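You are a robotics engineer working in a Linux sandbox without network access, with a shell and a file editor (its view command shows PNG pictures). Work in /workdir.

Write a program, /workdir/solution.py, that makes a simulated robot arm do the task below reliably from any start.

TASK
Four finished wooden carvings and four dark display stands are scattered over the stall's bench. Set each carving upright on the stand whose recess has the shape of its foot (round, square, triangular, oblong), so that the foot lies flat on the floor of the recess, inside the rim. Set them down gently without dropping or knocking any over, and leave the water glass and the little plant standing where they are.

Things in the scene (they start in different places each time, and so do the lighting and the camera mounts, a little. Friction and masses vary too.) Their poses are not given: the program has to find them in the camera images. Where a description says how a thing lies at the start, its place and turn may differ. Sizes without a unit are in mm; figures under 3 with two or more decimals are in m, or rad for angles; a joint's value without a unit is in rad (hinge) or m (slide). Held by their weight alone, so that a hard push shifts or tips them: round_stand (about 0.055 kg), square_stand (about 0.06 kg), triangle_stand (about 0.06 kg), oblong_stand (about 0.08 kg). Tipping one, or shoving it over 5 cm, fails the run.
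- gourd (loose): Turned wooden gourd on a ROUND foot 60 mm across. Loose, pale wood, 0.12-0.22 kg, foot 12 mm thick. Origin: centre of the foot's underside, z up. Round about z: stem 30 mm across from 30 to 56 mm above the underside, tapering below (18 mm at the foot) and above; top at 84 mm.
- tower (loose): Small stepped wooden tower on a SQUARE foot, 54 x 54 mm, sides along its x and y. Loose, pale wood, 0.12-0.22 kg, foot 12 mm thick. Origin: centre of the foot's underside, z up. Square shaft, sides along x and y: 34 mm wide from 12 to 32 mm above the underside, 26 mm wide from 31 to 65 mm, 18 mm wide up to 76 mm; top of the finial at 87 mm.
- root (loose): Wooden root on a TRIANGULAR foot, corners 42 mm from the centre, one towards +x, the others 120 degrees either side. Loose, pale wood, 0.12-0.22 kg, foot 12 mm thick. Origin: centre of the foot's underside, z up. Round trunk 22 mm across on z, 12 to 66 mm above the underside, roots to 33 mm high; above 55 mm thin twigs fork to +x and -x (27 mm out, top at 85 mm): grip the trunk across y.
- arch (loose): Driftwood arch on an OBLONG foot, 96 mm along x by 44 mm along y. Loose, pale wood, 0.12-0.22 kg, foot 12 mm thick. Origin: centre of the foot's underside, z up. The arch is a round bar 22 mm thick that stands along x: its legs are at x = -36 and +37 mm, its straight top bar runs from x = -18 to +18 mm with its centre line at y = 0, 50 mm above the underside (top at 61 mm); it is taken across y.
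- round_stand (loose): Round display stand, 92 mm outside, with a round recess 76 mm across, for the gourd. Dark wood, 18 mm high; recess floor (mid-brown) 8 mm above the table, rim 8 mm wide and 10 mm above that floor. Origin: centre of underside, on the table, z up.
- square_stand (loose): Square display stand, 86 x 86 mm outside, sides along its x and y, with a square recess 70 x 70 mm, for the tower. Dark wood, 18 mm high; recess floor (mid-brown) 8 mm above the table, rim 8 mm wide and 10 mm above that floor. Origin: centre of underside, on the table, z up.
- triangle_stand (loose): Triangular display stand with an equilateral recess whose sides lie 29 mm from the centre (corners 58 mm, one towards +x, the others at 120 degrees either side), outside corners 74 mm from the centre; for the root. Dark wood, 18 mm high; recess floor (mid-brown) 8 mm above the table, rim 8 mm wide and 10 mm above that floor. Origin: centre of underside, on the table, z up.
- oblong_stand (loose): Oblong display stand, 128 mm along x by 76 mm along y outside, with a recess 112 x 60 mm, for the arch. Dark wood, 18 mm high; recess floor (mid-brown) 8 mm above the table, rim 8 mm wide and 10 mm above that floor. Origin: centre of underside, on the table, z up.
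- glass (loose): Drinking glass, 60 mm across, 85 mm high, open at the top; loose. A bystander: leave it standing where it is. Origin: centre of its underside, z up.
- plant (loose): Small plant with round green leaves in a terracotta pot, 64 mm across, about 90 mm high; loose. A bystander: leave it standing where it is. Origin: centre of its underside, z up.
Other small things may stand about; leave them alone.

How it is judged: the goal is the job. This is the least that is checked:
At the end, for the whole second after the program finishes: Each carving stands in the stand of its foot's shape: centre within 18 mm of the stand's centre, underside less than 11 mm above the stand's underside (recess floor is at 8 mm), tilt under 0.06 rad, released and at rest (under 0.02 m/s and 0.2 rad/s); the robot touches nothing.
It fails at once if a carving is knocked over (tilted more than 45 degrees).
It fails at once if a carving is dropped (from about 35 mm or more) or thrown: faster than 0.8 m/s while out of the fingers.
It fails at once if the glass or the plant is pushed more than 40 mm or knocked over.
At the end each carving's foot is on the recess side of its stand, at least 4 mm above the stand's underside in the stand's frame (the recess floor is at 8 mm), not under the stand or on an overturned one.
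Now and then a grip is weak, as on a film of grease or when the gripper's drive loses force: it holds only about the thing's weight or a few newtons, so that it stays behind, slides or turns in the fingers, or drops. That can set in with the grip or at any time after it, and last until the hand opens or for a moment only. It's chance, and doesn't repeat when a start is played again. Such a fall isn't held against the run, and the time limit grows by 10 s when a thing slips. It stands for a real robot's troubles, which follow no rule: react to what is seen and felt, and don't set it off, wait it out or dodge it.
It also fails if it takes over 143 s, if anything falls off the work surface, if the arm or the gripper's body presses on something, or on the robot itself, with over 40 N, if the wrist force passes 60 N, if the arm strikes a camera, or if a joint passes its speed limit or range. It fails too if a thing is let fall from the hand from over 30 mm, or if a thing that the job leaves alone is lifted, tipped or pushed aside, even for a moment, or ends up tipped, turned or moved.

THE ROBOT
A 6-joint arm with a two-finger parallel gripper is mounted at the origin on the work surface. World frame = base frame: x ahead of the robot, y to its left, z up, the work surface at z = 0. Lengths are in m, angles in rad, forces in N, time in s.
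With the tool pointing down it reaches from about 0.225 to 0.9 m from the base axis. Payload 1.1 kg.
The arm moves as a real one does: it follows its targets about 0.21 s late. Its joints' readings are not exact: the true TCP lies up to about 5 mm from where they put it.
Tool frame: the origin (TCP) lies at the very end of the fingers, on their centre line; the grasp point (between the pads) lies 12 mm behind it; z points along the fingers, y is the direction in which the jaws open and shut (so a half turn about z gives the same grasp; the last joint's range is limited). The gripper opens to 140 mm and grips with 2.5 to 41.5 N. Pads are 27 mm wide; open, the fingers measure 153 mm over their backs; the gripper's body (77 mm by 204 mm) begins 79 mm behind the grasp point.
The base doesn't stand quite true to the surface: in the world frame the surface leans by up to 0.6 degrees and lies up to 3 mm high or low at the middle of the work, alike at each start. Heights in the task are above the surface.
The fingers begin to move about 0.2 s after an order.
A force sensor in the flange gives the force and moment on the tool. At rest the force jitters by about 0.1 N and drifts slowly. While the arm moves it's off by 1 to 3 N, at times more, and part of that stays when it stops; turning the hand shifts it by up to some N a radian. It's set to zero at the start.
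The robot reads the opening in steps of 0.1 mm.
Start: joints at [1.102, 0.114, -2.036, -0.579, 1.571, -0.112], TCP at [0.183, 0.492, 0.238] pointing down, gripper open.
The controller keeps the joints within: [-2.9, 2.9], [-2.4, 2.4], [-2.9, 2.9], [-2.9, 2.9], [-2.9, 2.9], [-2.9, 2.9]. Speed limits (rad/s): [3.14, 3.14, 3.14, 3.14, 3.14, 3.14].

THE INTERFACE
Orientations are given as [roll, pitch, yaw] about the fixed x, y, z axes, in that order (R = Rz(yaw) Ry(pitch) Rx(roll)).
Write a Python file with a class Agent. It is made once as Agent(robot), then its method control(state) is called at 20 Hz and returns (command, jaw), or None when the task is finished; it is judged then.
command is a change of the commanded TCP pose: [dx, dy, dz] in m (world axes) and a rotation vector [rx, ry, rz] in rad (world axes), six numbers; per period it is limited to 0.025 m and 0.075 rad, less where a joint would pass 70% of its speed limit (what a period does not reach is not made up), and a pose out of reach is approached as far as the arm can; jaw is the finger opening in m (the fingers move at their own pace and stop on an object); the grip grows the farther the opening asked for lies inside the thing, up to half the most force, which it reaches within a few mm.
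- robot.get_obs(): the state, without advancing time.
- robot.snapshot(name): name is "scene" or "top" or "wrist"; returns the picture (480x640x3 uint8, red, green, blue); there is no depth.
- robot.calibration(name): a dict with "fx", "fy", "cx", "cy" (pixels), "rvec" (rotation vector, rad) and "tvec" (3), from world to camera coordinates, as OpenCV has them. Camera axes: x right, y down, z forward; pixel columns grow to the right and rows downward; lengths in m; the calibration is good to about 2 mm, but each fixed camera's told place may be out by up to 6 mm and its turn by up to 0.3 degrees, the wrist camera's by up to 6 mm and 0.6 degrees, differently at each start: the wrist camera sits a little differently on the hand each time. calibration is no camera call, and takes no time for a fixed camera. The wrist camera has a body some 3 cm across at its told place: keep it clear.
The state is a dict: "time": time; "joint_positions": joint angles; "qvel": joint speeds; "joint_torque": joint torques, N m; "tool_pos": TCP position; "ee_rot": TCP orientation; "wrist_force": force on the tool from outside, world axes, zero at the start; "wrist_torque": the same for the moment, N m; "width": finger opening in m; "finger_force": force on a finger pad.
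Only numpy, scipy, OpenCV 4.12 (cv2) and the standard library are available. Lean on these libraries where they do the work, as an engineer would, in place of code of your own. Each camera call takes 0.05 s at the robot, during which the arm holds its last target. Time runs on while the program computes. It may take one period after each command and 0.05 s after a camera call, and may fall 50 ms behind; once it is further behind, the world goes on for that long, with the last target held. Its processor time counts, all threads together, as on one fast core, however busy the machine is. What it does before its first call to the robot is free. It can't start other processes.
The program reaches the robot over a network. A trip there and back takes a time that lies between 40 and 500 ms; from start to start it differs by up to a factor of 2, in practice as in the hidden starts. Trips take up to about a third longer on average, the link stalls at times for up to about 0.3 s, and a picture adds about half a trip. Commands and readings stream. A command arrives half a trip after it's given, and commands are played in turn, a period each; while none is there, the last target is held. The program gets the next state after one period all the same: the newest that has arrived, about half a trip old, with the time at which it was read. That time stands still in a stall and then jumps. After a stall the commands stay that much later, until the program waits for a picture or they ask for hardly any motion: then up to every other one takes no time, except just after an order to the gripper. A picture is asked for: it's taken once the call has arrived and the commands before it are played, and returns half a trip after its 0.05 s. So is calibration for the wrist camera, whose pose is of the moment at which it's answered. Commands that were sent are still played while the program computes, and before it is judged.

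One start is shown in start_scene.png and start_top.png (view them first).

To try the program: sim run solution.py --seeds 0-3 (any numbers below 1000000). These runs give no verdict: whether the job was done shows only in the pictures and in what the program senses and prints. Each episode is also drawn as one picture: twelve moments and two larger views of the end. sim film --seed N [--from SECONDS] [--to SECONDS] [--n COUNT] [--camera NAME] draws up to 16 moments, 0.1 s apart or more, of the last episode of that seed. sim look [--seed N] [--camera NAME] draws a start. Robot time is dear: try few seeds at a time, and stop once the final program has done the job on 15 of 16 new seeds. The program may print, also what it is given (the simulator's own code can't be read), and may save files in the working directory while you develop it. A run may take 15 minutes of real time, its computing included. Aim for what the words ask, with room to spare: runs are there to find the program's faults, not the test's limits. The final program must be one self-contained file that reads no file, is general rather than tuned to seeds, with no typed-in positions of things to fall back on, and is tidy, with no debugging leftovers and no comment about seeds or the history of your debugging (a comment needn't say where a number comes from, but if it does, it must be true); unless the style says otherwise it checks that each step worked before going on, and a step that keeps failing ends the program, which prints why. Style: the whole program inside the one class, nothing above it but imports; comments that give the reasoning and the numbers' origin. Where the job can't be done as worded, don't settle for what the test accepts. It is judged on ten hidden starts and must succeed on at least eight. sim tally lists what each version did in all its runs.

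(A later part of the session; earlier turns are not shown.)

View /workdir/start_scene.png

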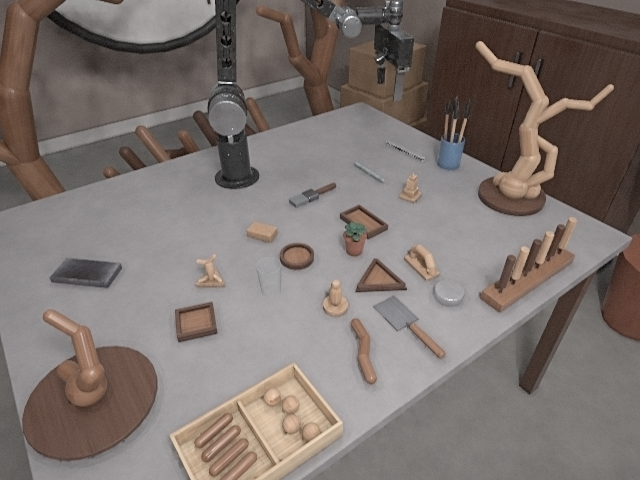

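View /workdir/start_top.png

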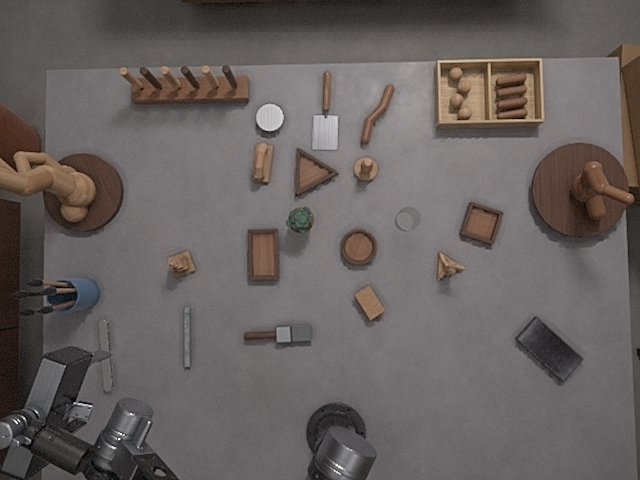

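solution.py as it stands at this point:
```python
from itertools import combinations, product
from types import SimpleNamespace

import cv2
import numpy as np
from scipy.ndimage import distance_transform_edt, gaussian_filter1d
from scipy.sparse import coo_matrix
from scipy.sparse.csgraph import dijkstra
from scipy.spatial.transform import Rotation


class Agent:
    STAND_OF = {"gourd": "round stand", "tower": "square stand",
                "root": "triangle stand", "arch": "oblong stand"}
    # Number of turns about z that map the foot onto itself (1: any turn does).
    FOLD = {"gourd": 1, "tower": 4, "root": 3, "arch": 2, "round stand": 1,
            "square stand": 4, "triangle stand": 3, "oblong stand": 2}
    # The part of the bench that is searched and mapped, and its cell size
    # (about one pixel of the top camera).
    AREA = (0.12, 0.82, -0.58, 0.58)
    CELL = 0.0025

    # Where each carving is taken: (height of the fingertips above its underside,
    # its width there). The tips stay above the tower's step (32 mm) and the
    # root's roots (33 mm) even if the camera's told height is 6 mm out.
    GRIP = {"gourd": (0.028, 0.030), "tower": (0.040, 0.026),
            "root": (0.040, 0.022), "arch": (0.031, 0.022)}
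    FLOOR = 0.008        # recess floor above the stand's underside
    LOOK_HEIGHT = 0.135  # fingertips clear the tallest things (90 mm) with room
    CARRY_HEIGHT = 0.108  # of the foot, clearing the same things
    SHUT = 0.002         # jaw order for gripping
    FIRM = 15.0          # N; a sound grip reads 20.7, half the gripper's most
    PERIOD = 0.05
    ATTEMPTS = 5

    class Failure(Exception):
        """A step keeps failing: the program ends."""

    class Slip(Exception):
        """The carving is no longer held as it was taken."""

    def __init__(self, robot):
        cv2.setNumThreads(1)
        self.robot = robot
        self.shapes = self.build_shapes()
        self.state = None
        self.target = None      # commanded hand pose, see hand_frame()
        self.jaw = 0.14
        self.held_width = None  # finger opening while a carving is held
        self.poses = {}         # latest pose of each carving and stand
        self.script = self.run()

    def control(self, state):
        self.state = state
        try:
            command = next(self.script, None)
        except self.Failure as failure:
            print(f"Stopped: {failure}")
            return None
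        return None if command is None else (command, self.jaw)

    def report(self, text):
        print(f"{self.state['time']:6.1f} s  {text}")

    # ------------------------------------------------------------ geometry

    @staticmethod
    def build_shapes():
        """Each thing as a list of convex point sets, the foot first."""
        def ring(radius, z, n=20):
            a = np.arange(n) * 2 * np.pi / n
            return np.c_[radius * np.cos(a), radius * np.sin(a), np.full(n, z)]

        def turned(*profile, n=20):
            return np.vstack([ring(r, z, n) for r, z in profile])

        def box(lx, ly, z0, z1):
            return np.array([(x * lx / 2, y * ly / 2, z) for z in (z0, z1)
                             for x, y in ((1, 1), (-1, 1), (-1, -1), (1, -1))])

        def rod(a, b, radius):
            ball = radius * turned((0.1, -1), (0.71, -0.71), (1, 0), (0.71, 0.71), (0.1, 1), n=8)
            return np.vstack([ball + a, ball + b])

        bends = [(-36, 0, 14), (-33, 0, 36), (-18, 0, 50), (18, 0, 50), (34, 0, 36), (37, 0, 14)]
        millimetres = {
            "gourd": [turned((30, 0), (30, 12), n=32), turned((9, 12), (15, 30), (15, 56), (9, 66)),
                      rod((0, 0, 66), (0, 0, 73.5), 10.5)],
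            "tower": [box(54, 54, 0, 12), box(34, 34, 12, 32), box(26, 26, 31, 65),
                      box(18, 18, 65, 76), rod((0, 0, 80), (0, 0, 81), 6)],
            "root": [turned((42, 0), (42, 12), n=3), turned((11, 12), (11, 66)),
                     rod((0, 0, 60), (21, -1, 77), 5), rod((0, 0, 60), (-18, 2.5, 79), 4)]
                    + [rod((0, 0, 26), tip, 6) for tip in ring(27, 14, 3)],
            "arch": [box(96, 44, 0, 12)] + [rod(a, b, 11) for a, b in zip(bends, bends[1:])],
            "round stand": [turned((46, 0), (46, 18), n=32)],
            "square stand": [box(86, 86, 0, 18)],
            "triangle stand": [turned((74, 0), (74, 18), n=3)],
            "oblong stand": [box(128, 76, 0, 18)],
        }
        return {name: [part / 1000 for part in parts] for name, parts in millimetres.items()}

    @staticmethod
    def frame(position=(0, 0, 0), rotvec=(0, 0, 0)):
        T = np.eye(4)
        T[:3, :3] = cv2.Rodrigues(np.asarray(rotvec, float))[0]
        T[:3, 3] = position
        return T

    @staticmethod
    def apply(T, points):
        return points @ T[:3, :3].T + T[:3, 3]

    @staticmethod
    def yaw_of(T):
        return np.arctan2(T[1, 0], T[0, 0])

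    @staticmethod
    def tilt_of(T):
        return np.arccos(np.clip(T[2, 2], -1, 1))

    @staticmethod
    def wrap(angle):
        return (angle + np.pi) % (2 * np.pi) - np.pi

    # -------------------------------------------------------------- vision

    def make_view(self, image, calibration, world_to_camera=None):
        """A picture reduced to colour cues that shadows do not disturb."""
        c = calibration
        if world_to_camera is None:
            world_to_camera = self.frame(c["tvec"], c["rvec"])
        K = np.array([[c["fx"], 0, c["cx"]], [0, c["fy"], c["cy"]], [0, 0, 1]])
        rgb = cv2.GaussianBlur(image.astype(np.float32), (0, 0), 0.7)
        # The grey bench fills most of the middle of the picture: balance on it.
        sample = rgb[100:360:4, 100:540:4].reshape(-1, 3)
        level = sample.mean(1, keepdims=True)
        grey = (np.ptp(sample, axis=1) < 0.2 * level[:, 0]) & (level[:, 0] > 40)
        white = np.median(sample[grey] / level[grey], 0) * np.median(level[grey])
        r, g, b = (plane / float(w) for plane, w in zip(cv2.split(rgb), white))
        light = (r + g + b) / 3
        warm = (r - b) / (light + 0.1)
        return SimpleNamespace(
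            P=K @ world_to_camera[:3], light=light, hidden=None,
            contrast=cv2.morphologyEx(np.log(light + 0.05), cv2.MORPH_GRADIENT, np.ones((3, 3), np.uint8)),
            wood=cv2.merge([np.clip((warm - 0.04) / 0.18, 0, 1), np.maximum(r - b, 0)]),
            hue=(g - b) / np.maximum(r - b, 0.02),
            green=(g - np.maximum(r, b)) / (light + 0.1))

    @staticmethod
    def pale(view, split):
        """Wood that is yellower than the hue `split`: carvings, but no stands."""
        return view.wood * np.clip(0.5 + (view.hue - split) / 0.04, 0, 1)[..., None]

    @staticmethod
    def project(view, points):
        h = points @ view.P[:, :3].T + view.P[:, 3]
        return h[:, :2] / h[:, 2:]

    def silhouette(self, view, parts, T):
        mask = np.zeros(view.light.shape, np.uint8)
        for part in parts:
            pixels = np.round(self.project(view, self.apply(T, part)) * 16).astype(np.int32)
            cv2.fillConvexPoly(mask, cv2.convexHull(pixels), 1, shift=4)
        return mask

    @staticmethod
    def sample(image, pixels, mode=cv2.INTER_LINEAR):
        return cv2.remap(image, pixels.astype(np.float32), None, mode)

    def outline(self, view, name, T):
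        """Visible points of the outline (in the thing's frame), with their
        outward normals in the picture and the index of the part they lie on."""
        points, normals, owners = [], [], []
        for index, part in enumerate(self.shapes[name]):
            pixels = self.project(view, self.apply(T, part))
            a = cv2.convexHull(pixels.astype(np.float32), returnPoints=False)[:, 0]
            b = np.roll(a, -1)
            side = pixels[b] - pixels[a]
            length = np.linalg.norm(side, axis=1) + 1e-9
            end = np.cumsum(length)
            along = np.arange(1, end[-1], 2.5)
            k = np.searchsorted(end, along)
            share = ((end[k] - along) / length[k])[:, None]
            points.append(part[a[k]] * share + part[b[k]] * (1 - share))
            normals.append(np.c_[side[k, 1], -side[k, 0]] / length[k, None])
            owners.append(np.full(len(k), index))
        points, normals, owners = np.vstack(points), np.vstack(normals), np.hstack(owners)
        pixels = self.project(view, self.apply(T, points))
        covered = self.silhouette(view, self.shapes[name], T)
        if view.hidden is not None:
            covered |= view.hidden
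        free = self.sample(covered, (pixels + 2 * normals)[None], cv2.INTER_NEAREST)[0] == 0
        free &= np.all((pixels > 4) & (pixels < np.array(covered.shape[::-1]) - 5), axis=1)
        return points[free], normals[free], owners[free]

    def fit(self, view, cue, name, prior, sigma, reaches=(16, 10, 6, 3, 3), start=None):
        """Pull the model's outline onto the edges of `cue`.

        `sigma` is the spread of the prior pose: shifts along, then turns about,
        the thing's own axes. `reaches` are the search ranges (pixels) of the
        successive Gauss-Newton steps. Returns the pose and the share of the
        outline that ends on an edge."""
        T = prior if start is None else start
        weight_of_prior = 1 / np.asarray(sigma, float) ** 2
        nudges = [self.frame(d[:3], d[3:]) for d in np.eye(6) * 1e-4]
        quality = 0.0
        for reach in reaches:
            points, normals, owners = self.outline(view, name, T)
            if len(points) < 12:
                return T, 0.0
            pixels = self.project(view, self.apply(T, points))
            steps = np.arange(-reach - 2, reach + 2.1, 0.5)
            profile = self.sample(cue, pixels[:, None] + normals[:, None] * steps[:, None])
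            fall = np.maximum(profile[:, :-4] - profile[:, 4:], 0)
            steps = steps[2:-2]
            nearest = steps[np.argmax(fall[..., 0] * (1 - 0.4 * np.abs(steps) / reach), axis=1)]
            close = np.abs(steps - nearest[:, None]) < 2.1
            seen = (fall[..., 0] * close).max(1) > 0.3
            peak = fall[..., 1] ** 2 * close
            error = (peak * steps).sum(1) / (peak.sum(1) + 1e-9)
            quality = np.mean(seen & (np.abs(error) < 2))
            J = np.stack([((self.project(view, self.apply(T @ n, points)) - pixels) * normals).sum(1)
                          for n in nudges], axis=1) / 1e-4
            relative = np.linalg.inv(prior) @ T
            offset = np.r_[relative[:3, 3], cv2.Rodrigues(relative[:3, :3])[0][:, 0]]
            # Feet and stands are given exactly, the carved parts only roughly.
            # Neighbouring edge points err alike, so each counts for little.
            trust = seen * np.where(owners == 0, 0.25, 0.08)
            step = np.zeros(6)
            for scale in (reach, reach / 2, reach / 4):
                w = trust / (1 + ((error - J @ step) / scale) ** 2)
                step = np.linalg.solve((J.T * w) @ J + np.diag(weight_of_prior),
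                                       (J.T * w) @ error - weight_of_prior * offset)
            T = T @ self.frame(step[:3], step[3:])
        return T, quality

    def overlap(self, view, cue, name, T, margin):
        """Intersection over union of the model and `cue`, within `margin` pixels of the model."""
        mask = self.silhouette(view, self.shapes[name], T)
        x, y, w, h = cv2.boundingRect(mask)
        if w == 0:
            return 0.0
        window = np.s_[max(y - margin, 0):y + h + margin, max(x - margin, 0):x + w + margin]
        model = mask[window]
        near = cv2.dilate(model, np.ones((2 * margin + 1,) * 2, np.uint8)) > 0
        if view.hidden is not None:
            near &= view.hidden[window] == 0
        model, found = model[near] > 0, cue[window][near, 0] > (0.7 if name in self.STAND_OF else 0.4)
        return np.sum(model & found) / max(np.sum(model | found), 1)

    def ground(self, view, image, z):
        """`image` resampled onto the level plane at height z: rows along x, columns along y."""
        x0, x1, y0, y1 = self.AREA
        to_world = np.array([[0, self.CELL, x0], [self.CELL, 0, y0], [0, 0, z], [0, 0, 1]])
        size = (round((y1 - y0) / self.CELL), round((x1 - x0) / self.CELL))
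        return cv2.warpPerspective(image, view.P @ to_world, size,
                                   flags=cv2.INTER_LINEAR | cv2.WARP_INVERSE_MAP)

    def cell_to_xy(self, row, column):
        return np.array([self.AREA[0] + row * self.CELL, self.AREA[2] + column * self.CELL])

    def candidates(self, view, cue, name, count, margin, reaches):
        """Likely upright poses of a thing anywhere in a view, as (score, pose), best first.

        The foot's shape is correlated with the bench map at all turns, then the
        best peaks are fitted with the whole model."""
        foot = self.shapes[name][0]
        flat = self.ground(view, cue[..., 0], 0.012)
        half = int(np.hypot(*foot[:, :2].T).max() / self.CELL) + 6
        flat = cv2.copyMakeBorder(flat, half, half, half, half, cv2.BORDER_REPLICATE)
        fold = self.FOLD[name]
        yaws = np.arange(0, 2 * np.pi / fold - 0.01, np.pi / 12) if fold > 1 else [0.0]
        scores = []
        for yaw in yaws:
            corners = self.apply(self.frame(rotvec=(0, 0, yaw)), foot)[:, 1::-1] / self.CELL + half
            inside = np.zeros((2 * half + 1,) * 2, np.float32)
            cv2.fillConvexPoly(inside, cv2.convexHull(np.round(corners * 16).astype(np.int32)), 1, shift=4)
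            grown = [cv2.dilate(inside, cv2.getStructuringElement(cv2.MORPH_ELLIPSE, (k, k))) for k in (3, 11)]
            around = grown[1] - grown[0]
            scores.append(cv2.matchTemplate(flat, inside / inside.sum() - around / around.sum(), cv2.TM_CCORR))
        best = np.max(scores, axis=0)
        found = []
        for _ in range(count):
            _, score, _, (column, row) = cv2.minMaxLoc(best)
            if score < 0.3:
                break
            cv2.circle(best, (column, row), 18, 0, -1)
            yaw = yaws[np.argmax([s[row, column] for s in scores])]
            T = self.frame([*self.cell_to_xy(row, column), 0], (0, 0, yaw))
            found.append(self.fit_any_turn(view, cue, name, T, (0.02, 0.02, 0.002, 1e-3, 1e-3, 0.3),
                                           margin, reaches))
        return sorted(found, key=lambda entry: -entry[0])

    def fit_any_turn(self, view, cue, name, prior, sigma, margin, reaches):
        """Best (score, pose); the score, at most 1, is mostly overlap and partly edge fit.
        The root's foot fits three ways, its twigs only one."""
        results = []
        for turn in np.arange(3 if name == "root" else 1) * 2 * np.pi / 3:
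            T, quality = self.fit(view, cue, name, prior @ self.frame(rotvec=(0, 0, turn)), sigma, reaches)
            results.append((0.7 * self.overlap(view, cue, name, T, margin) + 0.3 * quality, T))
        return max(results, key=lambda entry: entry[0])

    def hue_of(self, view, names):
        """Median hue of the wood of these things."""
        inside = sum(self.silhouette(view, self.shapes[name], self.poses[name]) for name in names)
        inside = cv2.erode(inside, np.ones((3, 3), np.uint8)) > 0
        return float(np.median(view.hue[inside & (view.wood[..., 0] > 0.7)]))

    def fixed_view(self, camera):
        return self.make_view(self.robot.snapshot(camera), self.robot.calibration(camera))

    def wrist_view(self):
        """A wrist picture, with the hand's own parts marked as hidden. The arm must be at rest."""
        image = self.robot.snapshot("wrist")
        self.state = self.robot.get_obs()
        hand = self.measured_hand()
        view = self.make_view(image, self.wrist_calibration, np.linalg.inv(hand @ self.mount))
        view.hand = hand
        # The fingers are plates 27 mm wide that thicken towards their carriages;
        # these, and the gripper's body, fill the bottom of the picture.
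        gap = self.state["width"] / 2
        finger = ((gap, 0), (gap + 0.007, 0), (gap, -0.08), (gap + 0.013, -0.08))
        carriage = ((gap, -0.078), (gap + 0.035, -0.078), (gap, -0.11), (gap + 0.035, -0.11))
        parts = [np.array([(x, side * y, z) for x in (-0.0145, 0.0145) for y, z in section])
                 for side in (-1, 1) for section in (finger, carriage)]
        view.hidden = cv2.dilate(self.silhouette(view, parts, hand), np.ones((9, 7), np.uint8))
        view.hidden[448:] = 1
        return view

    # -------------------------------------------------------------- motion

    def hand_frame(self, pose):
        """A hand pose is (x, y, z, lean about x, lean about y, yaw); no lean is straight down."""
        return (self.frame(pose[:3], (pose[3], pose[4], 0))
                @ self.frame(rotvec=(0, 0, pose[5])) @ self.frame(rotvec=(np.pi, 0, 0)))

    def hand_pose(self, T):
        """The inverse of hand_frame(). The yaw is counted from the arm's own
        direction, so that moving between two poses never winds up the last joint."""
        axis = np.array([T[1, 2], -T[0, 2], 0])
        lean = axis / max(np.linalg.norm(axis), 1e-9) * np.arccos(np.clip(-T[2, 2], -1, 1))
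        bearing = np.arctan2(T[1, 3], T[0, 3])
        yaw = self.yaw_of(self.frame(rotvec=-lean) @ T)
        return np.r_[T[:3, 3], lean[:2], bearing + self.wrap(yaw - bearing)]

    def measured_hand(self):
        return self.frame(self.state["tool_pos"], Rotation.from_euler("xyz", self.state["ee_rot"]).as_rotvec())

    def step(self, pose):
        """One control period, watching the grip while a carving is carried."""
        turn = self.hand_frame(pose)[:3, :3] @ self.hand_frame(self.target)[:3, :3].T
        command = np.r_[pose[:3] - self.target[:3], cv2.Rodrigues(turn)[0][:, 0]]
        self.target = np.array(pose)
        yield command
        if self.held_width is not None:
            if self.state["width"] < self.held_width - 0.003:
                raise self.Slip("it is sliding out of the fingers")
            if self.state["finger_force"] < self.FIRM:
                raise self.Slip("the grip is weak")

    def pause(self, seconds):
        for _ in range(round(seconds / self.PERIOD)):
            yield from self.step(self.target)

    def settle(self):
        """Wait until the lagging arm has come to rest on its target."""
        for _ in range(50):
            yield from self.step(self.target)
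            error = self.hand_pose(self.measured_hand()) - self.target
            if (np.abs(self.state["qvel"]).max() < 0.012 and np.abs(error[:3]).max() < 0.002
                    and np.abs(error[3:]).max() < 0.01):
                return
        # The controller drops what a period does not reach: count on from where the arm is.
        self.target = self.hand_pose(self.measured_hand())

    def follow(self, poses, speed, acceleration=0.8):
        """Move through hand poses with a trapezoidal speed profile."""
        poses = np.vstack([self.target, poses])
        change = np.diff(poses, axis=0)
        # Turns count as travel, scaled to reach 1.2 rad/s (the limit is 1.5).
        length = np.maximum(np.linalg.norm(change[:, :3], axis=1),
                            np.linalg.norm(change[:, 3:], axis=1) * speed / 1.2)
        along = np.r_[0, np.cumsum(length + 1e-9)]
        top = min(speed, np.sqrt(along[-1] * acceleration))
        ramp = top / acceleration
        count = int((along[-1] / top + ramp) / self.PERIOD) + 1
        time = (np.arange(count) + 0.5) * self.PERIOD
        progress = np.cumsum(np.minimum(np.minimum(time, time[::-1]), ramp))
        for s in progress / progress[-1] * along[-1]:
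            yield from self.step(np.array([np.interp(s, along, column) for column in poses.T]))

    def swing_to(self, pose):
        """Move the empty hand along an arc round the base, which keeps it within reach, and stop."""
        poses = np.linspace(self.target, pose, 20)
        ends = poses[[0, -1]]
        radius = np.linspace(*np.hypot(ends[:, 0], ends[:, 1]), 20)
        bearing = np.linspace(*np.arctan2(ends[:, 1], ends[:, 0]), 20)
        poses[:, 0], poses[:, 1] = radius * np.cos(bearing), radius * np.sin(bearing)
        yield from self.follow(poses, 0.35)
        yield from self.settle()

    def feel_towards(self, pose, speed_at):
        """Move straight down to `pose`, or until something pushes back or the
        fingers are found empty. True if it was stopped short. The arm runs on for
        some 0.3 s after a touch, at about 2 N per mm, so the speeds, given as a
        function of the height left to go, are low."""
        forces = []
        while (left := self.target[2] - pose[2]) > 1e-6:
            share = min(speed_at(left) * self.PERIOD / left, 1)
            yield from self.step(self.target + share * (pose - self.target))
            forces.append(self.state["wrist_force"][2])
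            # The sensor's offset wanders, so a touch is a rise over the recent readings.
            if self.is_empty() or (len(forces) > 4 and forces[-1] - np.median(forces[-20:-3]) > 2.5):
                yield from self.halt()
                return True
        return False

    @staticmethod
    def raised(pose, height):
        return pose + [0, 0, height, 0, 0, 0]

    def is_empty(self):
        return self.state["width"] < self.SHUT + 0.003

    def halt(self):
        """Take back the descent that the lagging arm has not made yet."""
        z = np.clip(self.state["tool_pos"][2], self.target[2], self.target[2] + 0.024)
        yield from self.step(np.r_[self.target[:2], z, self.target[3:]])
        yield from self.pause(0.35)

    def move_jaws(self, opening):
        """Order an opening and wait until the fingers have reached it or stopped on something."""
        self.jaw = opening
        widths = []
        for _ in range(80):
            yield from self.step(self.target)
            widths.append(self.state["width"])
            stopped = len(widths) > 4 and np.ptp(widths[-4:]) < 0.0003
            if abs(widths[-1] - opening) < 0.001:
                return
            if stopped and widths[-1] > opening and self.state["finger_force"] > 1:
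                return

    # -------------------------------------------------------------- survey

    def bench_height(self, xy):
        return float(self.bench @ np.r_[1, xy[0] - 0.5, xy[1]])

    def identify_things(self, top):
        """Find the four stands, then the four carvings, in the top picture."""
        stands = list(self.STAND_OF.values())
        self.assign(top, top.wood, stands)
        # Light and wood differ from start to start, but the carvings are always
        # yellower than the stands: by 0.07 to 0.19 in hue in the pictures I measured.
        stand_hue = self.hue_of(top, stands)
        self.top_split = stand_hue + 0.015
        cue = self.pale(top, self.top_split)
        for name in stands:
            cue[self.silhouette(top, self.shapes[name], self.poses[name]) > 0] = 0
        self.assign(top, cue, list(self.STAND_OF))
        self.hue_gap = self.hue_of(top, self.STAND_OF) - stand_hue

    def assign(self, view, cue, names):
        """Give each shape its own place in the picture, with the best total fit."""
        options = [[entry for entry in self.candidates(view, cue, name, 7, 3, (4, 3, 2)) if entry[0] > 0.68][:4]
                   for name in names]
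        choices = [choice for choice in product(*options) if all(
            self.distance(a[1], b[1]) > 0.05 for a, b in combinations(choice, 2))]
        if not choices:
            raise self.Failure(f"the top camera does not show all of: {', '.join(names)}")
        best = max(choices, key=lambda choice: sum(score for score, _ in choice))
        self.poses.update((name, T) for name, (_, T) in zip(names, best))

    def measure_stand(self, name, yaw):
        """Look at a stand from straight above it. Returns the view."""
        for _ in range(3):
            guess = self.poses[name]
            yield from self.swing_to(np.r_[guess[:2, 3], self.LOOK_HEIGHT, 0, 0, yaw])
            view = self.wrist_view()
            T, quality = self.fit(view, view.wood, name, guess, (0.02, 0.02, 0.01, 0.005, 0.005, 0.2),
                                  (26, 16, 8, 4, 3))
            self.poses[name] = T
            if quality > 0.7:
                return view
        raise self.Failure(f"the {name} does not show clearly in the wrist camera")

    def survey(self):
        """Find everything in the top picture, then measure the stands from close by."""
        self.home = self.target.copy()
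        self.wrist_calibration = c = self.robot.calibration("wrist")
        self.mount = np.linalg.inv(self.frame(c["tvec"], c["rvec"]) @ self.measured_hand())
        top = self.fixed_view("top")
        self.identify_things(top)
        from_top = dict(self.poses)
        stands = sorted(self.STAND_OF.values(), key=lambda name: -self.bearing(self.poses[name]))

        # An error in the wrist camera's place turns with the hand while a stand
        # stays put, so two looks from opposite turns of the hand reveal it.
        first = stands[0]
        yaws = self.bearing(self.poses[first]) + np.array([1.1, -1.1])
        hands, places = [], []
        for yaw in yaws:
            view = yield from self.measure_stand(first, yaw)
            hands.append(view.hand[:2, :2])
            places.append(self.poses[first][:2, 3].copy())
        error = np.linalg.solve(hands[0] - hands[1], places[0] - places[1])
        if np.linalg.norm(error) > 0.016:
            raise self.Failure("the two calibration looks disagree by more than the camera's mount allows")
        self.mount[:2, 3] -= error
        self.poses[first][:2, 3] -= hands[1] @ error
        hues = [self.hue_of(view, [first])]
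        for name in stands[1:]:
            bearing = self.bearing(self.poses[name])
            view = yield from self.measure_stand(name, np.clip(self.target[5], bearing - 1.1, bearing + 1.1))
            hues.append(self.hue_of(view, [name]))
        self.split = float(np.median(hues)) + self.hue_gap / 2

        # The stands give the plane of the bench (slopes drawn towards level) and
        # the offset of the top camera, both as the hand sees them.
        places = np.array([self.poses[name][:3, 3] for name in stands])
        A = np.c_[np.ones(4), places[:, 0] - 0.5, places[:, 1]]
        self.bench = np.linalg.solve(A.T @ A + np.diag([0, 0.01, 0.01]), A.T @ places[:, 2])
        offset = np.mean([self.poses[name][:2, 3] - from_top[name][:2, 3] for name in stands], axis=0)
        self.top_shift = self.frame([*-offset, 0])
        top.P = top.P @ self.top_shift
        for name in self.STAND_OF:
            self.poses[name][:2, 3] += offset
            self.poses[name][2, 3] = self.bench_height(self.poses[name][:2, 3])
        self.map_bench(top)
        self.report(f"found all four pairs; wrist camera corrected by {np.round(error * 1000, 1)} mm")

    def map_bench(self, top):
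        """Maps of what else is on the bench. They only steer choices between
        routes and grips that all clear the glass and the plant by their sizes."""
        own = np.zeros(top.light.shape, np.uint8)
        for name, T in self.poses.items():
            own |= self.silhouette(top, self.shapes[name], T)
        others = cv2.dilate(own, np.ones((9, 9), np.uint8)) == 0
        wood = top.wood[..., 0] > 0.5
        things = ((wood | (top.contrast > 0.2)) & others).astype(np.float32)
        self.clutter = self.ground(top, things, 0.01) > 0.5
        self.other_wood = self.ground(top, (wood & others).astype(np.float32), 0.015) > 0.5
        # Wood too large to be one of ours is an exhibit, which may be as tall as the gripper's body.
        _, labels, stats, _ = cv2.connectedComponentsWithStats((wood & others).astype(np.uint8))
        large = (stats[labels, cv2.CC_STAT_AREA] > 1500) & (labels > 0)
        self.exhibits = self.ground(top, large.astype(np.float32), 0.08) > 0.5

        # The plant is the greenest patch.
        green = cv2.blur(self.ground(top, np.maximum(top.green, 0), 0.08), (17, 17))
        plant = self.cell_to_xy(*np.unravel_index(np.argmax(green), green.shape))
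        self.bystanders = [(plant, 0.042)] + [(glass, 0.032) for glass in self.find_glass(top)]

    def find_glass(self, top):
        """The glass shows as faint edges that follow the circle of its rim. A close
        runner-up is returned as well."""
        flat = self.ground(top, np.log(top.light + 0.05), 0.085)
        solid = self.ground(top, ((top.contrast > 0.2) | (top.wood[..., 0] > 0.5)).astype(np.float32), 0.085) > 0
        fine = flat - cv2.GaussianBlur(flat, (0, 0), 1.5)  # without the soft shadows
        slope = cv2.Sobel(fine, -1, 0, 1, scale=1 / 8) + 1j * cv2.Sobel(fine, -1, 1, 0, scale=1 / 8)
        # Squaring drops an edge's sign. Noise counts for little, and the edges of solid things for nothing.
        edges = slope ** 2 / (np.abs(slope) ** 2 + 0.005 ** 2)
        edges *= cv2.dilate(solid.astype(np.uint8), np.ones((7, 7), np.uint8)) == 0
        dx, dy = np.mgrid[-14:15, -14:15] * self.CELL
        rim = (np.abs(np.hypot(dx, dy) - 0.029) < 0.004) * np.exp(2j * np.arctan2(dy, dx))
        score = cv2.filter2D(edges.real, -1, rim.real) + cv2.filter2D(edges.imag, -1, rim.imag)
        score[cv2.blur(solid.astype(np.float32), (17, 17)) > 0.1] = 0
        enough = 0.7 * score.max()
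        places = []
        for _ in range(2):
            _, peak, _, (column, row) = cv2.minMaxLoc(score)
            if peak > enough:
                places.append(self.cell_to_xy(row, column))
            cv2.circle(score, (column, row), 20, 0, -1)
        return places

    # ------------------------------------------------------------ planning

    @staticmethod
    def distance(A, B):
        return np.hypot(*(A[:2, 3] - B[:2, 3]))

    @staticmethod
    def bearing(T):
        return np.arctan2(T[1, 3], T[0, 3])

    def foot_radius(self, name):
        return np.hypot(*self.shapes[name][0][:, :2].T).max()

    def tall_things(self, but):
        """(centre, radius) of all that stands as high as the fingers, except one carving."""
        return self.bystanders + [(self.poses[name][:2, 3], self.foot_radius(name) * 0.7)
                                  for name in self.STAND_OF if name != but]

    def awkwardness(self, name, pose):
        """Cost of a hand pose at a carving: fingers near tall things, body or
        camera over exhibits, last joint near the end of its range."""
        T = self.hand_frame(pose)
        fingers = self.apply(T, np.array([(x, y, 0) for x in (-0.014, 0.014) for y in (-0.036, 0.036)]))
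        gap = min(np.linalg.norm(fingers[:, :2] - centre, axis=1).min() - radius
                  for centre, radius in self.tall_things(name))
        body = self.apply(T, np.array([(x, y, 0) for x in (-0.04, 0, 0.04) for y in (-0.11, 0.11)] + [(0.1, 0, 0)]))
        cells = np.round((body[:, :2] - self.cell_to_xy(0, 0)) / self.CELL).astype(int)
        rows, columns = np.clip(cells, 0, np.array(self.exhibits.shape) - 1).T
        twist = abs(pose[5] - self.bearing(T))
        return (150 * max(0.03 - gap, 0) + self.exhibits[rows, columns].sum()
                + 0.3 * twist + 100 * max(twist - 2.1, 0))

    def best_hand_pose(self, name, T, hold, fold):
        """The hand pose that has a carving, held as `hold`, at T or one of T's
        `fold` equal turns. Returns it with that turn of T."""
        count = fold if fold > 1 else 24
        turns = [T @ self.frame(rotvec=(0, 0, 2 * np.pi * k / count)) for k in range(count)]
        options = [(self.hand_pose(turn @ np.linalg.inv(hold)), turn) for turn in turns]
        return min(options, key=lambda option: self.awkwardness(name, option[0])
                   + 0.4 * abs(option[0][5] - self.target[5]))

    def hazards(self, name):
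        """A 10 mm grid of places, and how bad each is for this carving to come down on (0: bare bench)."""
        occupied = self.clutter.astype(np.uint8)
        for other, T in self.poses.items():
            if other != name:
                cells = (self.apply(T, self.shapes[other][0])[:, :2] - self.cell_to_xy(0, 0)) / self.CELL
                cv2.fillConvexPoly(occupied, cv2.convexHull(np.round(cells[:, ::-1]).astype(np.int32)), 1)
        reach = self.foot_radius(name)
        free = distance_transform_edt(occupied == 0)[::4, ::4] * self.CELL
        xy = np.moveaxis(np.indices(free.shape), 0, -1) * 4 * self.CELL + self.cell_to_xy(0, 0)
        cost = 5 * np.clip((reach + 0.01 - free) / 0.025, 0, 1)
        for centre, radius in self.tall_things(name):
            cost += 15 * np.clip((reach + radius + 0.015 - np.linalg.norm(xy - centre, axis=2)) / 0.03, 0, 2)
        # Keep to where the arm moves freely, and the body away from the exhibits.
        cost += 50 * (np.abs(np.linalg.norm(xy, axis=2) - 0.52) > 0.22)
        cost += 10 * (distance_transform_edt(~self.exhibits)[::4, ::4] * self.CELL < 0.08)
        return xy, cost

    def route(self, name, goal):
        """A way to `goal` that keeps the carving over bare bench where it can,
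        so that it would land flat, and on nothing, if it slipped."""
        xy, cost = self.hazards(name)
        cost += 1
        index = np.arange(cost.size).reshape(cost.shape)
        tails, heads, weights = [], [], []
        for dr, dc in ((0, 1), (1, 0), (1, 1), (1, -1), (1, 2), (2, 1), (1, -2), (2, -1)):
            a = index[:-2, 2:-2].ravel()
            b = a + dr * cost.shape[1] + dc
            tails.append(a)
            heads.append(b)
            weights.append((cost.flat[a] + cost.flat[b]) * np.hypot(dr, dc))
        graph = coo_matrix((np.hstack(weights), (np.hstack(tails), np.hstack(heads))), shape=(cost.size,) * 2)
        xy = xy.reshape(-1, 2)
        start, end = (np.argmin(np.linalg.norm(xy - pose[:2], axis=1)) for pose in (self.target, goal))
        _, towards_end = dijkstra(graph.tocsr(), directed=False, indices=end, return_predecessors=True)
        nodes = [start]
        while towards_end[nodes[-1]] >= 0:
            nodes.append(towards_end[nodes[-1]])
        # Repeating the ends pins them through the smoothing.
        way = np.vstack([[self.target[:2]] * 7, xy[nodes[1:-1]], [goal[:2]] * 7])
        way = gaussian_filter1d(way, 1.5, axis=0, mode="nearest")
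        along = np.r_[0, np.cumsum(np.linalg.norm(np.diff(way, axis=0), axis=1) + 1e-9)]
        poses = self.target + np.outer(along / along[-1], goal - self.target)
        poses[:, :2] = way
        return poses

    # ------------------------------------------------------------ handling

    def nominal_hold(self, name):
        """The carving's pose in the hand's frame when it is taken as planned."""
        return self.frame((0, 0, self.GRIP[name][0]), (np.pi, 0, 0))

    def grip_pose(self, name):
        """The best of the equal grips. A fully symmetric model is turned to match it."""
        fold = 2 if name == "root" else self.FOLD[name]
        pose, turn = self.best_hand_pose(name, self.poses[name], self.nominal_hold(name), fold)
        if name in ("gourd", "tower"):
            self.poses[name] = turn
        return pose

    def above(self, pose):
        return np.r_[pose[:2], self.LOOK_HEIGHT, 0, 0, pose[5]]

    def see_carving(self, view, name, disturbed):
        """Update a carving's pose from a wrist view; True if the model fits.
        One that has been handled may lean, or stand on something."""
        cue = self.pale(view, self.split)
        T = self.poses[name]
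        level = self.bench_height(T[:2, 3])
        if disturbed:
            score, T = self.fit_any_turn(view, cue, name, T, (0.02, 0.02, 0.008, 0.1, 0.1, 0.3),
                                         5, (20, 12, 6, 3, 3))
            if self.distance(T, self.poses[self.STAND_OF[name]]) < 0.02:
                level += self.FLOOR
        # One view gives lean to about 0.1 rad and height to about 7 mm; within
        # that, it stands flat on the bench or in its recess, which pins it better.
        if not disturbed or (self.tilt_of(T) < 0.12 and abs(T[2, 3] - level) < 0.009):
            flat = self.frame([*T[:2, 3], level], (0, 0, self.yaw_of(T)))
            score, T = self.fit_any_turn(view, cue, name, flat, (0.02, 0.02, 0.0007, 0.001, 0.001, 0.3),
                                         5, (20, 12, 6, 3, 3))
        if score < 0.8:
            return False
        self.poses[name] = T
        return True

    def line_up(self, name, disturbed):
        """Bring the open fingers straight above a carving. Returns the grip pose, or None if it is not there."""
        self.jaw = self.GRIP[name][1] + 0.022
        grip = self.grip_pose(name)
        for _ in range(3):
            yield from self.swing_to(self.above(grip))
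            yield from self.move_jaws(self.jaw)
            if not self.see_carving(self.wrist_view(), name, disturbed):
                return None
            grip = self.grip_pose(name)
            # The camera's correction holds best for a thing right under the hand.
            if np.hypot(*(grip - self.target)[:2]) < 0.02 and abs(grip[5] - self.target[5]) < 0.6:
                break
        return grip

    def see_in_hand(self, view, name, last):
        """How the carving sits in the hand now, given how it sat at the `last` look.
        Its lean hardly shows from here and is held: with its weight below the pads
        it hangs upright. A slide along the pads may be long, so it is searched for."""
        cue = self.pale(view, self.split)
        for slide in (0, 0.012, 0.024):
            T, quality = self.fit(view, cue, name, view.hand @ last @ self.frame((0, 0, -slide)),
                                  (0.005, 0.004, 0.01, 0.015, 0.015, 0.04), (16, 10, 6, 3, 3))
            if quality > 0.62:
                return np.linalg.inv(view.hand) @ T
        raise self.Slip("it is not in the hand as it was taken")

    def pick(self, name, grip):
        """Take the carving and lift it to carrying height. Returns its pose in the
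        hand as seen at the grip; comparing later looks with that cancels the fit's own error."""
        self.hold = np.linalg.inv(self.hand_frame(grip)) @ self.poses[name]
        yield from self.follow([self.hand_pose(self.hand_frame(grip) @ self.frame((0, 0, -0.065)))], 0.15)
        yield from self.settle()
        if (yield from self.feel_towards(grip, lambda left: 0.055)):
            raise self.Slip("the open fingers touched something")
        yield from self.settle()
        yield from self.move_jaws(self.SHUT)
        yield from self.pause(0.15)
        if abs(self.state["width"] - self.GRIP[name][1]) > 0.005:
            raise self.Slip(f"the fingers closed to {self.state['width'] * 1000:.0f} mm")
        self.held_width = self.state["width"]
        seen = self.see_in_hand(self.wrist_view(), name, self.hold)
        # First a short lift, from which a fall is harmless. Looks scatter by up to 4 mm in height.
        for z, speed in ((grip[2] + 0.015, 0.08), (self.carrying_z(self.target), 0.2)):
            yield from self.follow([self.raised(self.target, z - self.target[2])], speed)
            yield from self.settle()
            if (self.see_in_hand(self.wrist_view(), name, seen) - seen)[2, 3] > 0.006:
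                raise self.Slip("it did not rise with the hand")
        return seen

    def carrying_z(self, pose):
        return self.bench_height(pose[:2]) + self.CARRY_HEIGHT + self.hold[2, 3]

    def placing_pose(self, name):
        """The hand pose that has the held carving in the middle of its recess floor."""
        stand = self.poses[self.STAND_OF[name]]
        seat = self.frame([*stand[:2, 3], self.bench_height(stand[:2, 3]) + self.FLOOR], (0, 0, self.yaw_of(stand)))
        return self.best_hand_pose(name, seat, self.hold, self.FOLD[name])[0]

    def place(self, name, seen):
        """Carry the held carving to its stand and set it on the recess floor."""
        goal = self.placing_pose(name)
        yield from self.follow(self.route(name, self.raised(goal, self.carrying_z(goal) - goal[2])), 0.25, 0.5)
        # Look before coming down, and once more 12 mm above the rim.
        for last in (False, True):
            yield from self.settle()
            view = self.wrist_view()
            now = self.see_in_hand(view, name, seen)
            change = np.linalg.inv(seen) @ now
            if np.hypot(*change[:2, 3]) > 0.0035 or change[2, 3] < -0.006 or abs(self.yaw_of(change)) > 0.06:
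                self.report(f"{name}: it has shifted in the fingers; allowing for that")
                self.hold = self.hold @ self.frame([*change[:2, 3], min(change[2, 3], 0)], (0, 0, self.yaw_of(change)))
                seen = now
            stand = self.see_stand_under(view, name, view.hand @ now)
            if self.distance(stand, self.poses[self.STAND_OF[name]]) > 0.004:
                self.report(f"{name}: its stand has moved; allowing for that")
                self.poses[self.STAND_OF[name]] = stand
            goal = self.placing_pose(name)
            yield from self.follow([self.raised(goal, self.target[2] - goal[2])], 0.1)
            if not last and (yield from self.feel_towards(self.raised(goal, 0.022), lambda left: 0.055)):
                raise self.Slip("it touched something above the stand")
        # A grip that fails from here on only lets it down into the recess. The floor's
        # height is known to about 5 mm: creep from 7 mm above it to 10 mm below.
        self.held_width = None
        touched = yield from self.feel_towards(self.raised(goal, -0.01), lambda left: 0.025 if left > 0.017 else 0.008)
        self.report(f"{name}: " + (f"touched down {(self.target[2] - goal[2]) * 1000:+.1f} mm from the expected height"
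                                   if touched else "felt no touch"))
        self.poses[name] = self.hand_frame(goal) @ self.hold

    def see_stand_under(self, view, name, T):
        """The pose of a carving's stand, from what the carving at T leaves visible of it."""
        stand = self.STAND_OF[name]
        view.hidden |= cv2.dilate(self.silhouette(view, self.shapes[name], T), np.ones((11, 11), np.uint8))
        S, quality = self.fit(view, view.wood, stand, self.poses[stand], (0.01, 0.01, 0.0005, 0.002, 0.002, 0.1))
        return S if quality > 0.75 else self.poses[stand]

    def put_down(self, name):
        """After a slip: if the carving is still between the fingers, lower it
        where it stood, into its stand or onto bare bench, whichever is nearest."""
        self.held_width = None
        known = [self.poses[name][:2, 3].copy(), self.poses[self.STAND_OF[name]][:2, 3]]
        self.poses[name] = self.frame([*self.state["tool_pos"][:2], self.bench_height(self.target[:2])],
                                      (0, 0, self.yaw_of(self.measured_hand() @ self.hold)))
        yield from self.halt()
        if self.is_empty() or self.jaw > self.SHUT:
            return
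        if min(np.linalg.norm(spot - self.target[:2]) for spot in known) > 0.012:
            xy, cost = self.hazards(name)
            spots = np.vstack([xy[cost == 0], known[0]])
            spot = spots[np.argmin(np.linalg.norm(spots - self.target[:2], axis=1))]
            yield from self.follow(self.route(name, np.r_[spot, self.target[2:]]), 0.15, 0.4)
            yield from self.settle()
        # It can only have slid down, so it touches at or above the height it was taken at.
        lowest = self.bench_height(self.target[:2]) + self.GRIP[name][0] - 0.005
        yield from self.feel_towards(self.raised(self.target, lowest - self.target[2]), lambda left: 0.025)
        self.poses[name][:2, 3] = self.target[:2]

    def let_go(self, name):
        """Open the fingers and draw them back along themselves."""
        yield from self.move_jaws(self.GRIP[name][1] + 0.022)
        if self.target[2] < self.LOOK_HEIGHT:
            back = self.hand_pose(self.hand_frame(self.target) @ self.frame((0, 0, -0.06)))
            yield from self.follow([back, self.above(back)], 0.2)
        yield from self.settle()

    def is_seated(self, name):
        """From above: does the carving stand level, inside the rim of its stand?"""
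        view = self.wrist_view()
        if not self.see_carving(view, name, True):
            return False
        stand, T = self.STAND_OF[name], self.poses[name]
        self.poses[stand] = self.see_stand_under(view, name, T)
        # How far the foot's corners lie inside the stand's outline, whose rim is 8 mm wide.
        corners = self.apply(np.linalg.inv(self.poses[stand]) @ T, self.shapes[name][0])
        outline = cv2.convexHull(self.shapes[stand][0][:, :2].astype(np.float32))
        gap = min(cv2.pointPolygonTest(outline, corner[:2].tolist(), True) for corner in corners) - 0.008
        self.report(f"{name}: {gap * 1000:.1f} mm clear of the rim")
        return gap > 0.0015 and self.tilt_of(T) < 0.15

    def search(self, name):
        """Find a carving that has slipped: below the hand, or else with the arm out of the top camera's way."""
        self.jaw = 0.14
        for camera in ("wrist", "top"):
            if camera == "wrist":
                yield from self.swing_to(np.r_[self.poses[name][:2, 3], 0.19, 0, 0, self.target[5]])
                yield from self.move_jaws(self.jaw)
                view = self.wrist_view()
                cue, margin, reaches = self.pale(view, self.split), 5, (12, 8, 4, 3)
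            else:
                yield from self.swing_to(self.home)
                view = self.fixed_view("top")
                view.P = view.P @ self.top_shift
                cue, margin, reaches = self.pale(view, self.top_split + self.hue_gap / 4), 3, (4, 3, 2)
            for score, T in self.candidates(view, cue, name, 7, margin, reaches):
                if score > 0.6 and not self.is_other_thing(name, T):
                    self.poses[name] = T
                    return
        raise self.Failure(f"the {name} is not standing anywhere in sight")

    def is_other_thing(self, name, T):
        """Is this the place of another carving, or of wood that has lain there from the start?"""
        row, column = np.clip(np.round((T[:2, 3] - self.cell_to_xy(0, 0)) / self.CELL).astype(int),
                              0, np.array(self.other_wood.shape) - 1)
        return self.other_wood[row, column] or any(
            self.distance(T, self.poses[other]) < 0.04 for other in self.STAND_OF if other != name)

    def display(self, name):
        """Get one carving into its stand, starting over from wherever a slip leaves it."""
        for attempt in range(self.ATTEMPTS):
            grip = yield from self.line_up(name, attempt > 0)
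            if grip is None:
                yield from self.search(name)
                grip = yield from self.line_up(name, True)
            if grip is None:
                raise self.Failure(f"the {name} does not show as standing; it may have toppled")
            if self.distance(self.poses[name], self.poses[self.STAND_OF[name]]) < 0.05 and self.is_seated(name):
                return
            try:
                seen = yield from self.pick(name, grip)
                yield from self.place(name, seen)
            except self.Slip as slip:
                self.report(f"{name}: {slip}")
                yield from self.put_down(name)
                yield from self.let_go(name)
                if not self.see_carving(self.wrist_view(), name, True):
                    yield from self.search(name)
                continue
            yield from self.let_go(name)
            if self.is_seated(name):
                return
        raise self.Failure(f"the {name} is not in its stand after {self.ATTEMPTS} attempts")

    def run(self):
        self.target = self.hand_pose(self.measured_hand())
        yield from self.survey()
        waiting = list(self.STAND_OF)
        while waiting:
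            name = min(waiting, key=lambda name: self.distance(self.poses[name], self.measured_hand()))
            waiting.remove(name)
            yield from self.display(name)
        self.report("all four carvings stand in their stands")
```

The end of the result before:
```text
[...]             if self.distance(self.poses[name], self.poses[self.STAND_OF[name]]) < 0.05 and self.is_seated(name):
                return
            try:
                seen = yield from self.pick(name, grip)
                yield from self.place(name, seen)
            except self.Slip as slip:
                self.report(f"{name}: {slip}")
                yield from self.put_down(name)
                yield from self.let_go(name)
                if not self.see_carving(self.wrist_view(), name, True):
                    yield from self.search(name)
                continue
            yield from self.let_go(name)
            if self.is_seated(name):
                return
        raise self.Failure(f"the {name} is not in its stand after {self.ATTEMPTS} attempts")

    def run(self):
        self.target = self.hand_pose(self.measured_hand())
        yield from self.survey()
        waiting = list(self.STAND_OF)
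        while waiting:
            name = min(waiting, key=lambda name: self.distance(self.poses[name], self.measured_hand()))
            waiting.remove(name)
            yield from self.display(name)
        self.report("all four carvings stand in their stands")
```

```bash
cd /workdir; python3 - <<'E'
s=open('solution.py').read()
def rep(a,b):
    global s
    assert s.count(a)==1,(a,s.count(a)); s=s.replace(a,b)
def between(a,b,new):
    global s
    i=s.index(a); j=s.index(b,i); s=s[:i]+new+s[j:]
rep('class Agent:\n','''class Agent:
    """Sets four carvings into their display stands.

    The top camera tells which thing is where. The wrist camera, corrected against
    a stand, then measures each thing from straight above by fitting its outline,
    so that the arm's own errors mostly cancel. Each carving is gripped, lifted on
    trial, carried over bare bench, lowered until it is felt to touch, and checked.

    The steps are generators that yield one command per control period. Poses of
    things are 4x4 matrices; lengths are in metres.
    """

''')
between("    FLOOR = 0.008","    class Failure",'''    FLOOR = 0.008         # recess floor above the stand's underside
    LOOK_HEIGHT = 0.135   # fingertips clear the tallest things (90 mm) with room
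    CARRY_HEIGHT = 0.108  # of the foot: clears them too, with no more fall than needed
    SHUT = 0.002          # jaw order for gripping; the fingers follow a sliding carving in
    FIRM = 15.0           # N; a sound grip reads 20.7, half the gripper's most
    PERIOD = 0.05
    ATTEMPTS = 5

''')
rep('''        self.held_width = None  # finger opening while a carving is held
        self.poses = {}         # latest pose of each carving and stand
''','''        self.hold = None        # the carving's pose in the hand's frame
        self.held_width = None  # finger opening, while the grip is being watched
        self.poses = {}         # latest pose of each carving and stand
        # Learnt in the survey:
        self.home = None        # a hand pose that leaves the top camera a clear view
        self.wrist_calibration = self.mount = self.top_shift = None
        self.split = self.top_split = self.hue_gap = None  # hues between stands and carvings
        self.bench = None       # height and slopes of the bench
        self.clutter = self.other_wood = self.exhibits = None  # maps, see map_bench()
        self.bystanders = []    # (centre, radius) of the plant and the glass
''')
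rep('''"""Each thing as a list of convex point sets, the foot first."""''','''"""Each thing as a list of convex point sets, the foot first. The sizes are the
        task's; bends, twigs and tops that it leaves open are read from wrist pictures."""''')
rep('''"""A picture reduced to colour cues that shadows do not disturb."""''','''"""A picture reduced to cues. `wood` has two layers: a clipped one that tells
        wood from bench in light or shadow, and a linear one that places edges truly."""''')
rep(", reaches=(16, 10, 6, 3, 3), start=None):",", reaches=(16, 10, 6, 3, 3)):")
rep("T = prior if start is None else start","T = prior")
rep("            steps = np.arange(-reach - 2","            # Along each normal, find where the cue falls off, preferring the nearer edge.\n            steps = np.arange(-reach - 2")
rep('''    def fixed_view(self, camera):
        return self.make_view(self.robot.snapshot(camera), self.robot.calibration(camera))''','''    def top_view(self):
        return self.make_view(self.robot.snapshot("top"), self.robot.calibration("top"))''')
s=s.replace('self.fixed_view("top")','self.top_view()')
rep('''but the carvings are always
        # yellower than the stands: by 0.07 to 0.19 in hue in the pictures I measured.''','''but the carvings are
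        # yellower than the stands, by 0.07 or more in hue.''')
between("    def measure_stand","    def survey",'''    def measure_stand(self, name, yaw):
        """Look at a stand from straight above it. Returns the view."""
        outwards = np.copysign(0.4, yaw - self.bearing(self.poses[name]))
        for attempt in range(3):
            # Glare can hide the rim; turning the hand moves the camera out of it.
            guess = self.poses[name]
            yield from self.swing_to(np.r_[guess[:2, 3], self.LOOK_HEIGHT, 0, 0, yaw + attempt * outwards])
            view = self.wrist_view()
            T, quality = self.fit(view, view.wood, name, guess, (0.02, 0.02, 0.01, 0.005, 0.005, 0.2),
                                  (26, 16, 8, 4, 3))
            if quality > 0.4:
                self.poses[name] = T
            if quality > 0.7:
                return view
        raise self.Failure(f"the {name} does not show clearly in the wrist camera")

''')
rep("        if np.linalg.norm(error) > 0.016:\n","        if np.linalg.norm(error) > 0.016:  # 6 mm on each axis, and 0.6 degrees over 0.3 m, stay below this\n")
rep('''They only steer choices between
        routes and grips that all clear the glass and the plant by their sizes."""''','''They steer the choice of grips, routes and
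        places to put a carving down; carrying and looking pass above it all anyway."""''')
between("    def put_down","    def let_go",'''    def put_down(self, name, grip):
        """After a slip: if the carving is still between the fingers, lower it where
        it was taken, into its stand or onto bare bench, whichever is nearest."""
        self.held_width = None
        self.note_under_hand(name)
        yield from self.halt()
        if self.is_empty() or self.jaw > self.SHUT:
            return
        xy, cost = self.hazards(name)
        spots = [grip, self.placing_pose(name)] + [np.r_[place, self.target[2:]] for place in xy[cost == 0]]
        spot = min(spots, key=lambda pose: np.linalg.norm(pose[:2] - self.target[:2]))
        over = self.raised(spot, self.target[2] - spot[2])
        far = np.linalg.norm(spot[:2] - self.target[:2]) > 0.04
        yield from self.follow(self.route(name, over) if far else [over], 0.15, 0.4)
        yield from self.settle()
        self.note_under_hand(name)
        # It can only have slid down, so it touches at or above the height it was taken at.
        lowest = self.bench_height(spot[:2]) + self.GRIP[name][0] - 0.005
        yield from self.feel_towards(self.raised(over, lowest - over[2]),
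                                     lambda left: 0.025 if left > 0.018 else 0.012)

    def note_under_hand(self, name):
        """Expect the carving to be found standing right under the hand."""
        T = self.measured_hand() @ self.hold
        self.poses[name] = self.frame([*T[:2, 3], self.bench_height(T[:2, 3])], (0, 0, self.yaw_of(T)))

''')
rep("self.put_down(name)","self.put_down(name, grip)")
rep("        self.jaw = self.GRIP[name][1] + 0.022\n","        self.jaw = self.opening_for(name)\n")
rep("self.move_jaws(self.GRIP[name][1] + 0.022)","self.move_jaws(self.opening_for(name))")
rep("    def grip_pose(self","    def opening_for(self, name):\n        \"\"\"11 mm free on each side: well over the aiming error, yet clear of close neighbours.\"\"\"\n        return self.GRIP[name][1] + 0.022\n\n    def grip_pose(self")
open('solution.py','w').write(s)
E
awk 'length>120' solution.py; python3 -m pyflakes solution.py 2>/dev/null; python3 mkdev.py 0 inject2.py; sim run dev.py --seeds 39; sim run solution.py --seeds 100-103
```

```text
seed 39: ran (103.31 s, 0.55 s of it while the program computed)
  peaks (forces smoothed over 0.04 s; joint_speed as a share of its limit): {'wrist_N': 14.93, 'joint_speed': 0.38}
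  printed:
      11.4 s  found all four pairs; wrist camera corrected by [-0.3  1.5] mm
      21.6 s  root: the grip is weak
      30.1 s  root: 7.0 mm clear of the rim
      38.2 s  tower: the grip is weak
      58.3 s  tower: touched down +1.6 mm from the expected height
      60.1 s  tower: 5.9 mm clear of the rim
      70.2 s  gourd: the grip is weak
      93.2 s  gourd: touched down +1.9 mm from the expected height
      95.2 s  gourd: 6.5 mm clear of the rim
    Stopped: the arch does not show as standing; it may have toppled
    /workdir/data/run_3746791488.pkl
seed 39 drawn, picture: /workdir/pics/film_40_39.png
1 run
seed 100: ran (112.44 s, 0.39 s of it while the program computed)
  peaks (forces smoothed over 0.04 s; joint_speed as a share of its limit): {'wrist_N': 39.28, 'joint_speed': 0.48}
  printed:
      11.2 s  found all four pairs; wrist camera corrected by [-5.6  2.7] mm
      22.9 s  tower: its stand has moved; allowing for that
      25.7 s  tower: felt no touch
      27.6 s  tower: 2.8 mm clear of the rim
      40.4 s  root: touched down +7.3 mm from the expected height
      42.4 s  root: 4.7 mm clear of the rim
      60.0 s  arch: touched down +6.9 mm from the expected height
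      62.0 s  arch: -1.9 mm clear of the rim
      62.9 s  arch: -2.9 mm clear of the rim
      69.5 s  arch: its stand has moved; allowing for that
      73.7 s  arch: it has shifted in the fingers; allowing for that
      74.5 s  arch: touched down +26.4 mm from the expected height
      78.3 s  arch: 0.9 mm clear of the rim
      79.2 s  arch: 0.3 mm clear of the rim
      90.6 s  arch: touched down +27.1 mm from the expected height
      94.5 s  arch: 3.1 mm clear of the rim
     109.3 s  gourd: touched down +12.4 mm from the expected height
     111.1 s  gourd: 3.0 mm clear of the rim
     111.1 s  all four carvings stand in their stands
seed 101: ran (80.02 s, 0.47 s of it while the program computed)
  peaks (forces smoothed over 0.04 s; joint_speed as a share of its limit): {'wrist_N': 7.44, 'joint_speed': 0.46}
  printed:
      12.0 s  found all four pairs; wrist camera corrected by [-4.9 -0.1] mm
      25.5 s  tower: touched down +0.2 mm from the expected height
      27.3 s  tower: 6.9 mm clear of the rim
      44.3 s  arch: touched down -1.7 mm from the expected height
      46.1 s  arch: 6.6 mm clear of the rim
      60.8 s  gourd: touched down +4.2 mm from the expected height
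      62.7 s  gourd: 5.7 mm clear of the rim
      76.9 s  root: touched down -0.5 mm from the expected height
      78.7 s  root: 7.4 mm clear of the rim
      78.7 s  all four carvings stand in their stands
seed 102: ran (106.6 s, 0.24 s of it while the program computed)
  peaks (forces smoothed over 0.04 s; joint_speed as a share of its limit): {'wrist_N': 9.05, 'joint_speed': 0.46}
  printed:
      11.3 s  found all four pairs; wrist camera corrected by [ 0.3 -0.7] mm
      27.5 s  arch: touched down -1.0 mm from the expected height
      29.5 s  arch: 7.5 mm clear of the rim
      45.5 s  root: touched down +0.4 mm from the expected height
      47.4 s  root: 6.4 mm clear of the rim
      53.2 s  gourd: the grip is weak
      69.7 s  gourd: touched down -0.2 mm from the expected height
      71.7 s  gourd: 7.1 mm clear of the rim
      87.5 s  tower: touched down +0.6 mm from the expected height
     103.4 s  tower: touched down +0.6 mm from the expected height
     105.3 s  tower: 7.3 mm clear of the rim
     105.3 s  all four carvings stand in their stands
seed 103: ran (83.08 s, 0.27 s of it while the program computed)
  peaks (forces smoothed over 0.04 s; joint_speed as a share of its limit): {'wrist_N': 8.36, 'joint_speed': 0.37}
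  printed:
      11.8 s  found all four pairs; wrist camera corrected by [-6.4  2.5] mm
      26.7 s  gourd: touched down +4.6 mm from the expected height
      28.7 s  gourd: 5.7 mm clear of the rim
      39.9 s  root: it has shifted in the fingers; allowing for that
      44.8 s  root: felt no touch
      47.0 s  root: 2.6 mm clear of the rim
      61.2 s  arch: touched down +2.9 mm from the expected height
      63.2 s  arch: 7.3 mm clear of the rim
      79.7 s  tower: touched down -1.9 mm from the expected height
      81.8 s  tower: 7.0 mm clear of the rim
      81.8 s  all four carvings stand in their stands
seed 100 drawn, picture: /workdir/pics/film_44_100.png
seed 101 drawn, picture: /workdir/pics/film_44_101.png
seed 102 drawn, picture: /workdir/pics/film_44_102.png
seed 103 drawn, picture: /workdir/pics/film_44_103.png
4 run
```

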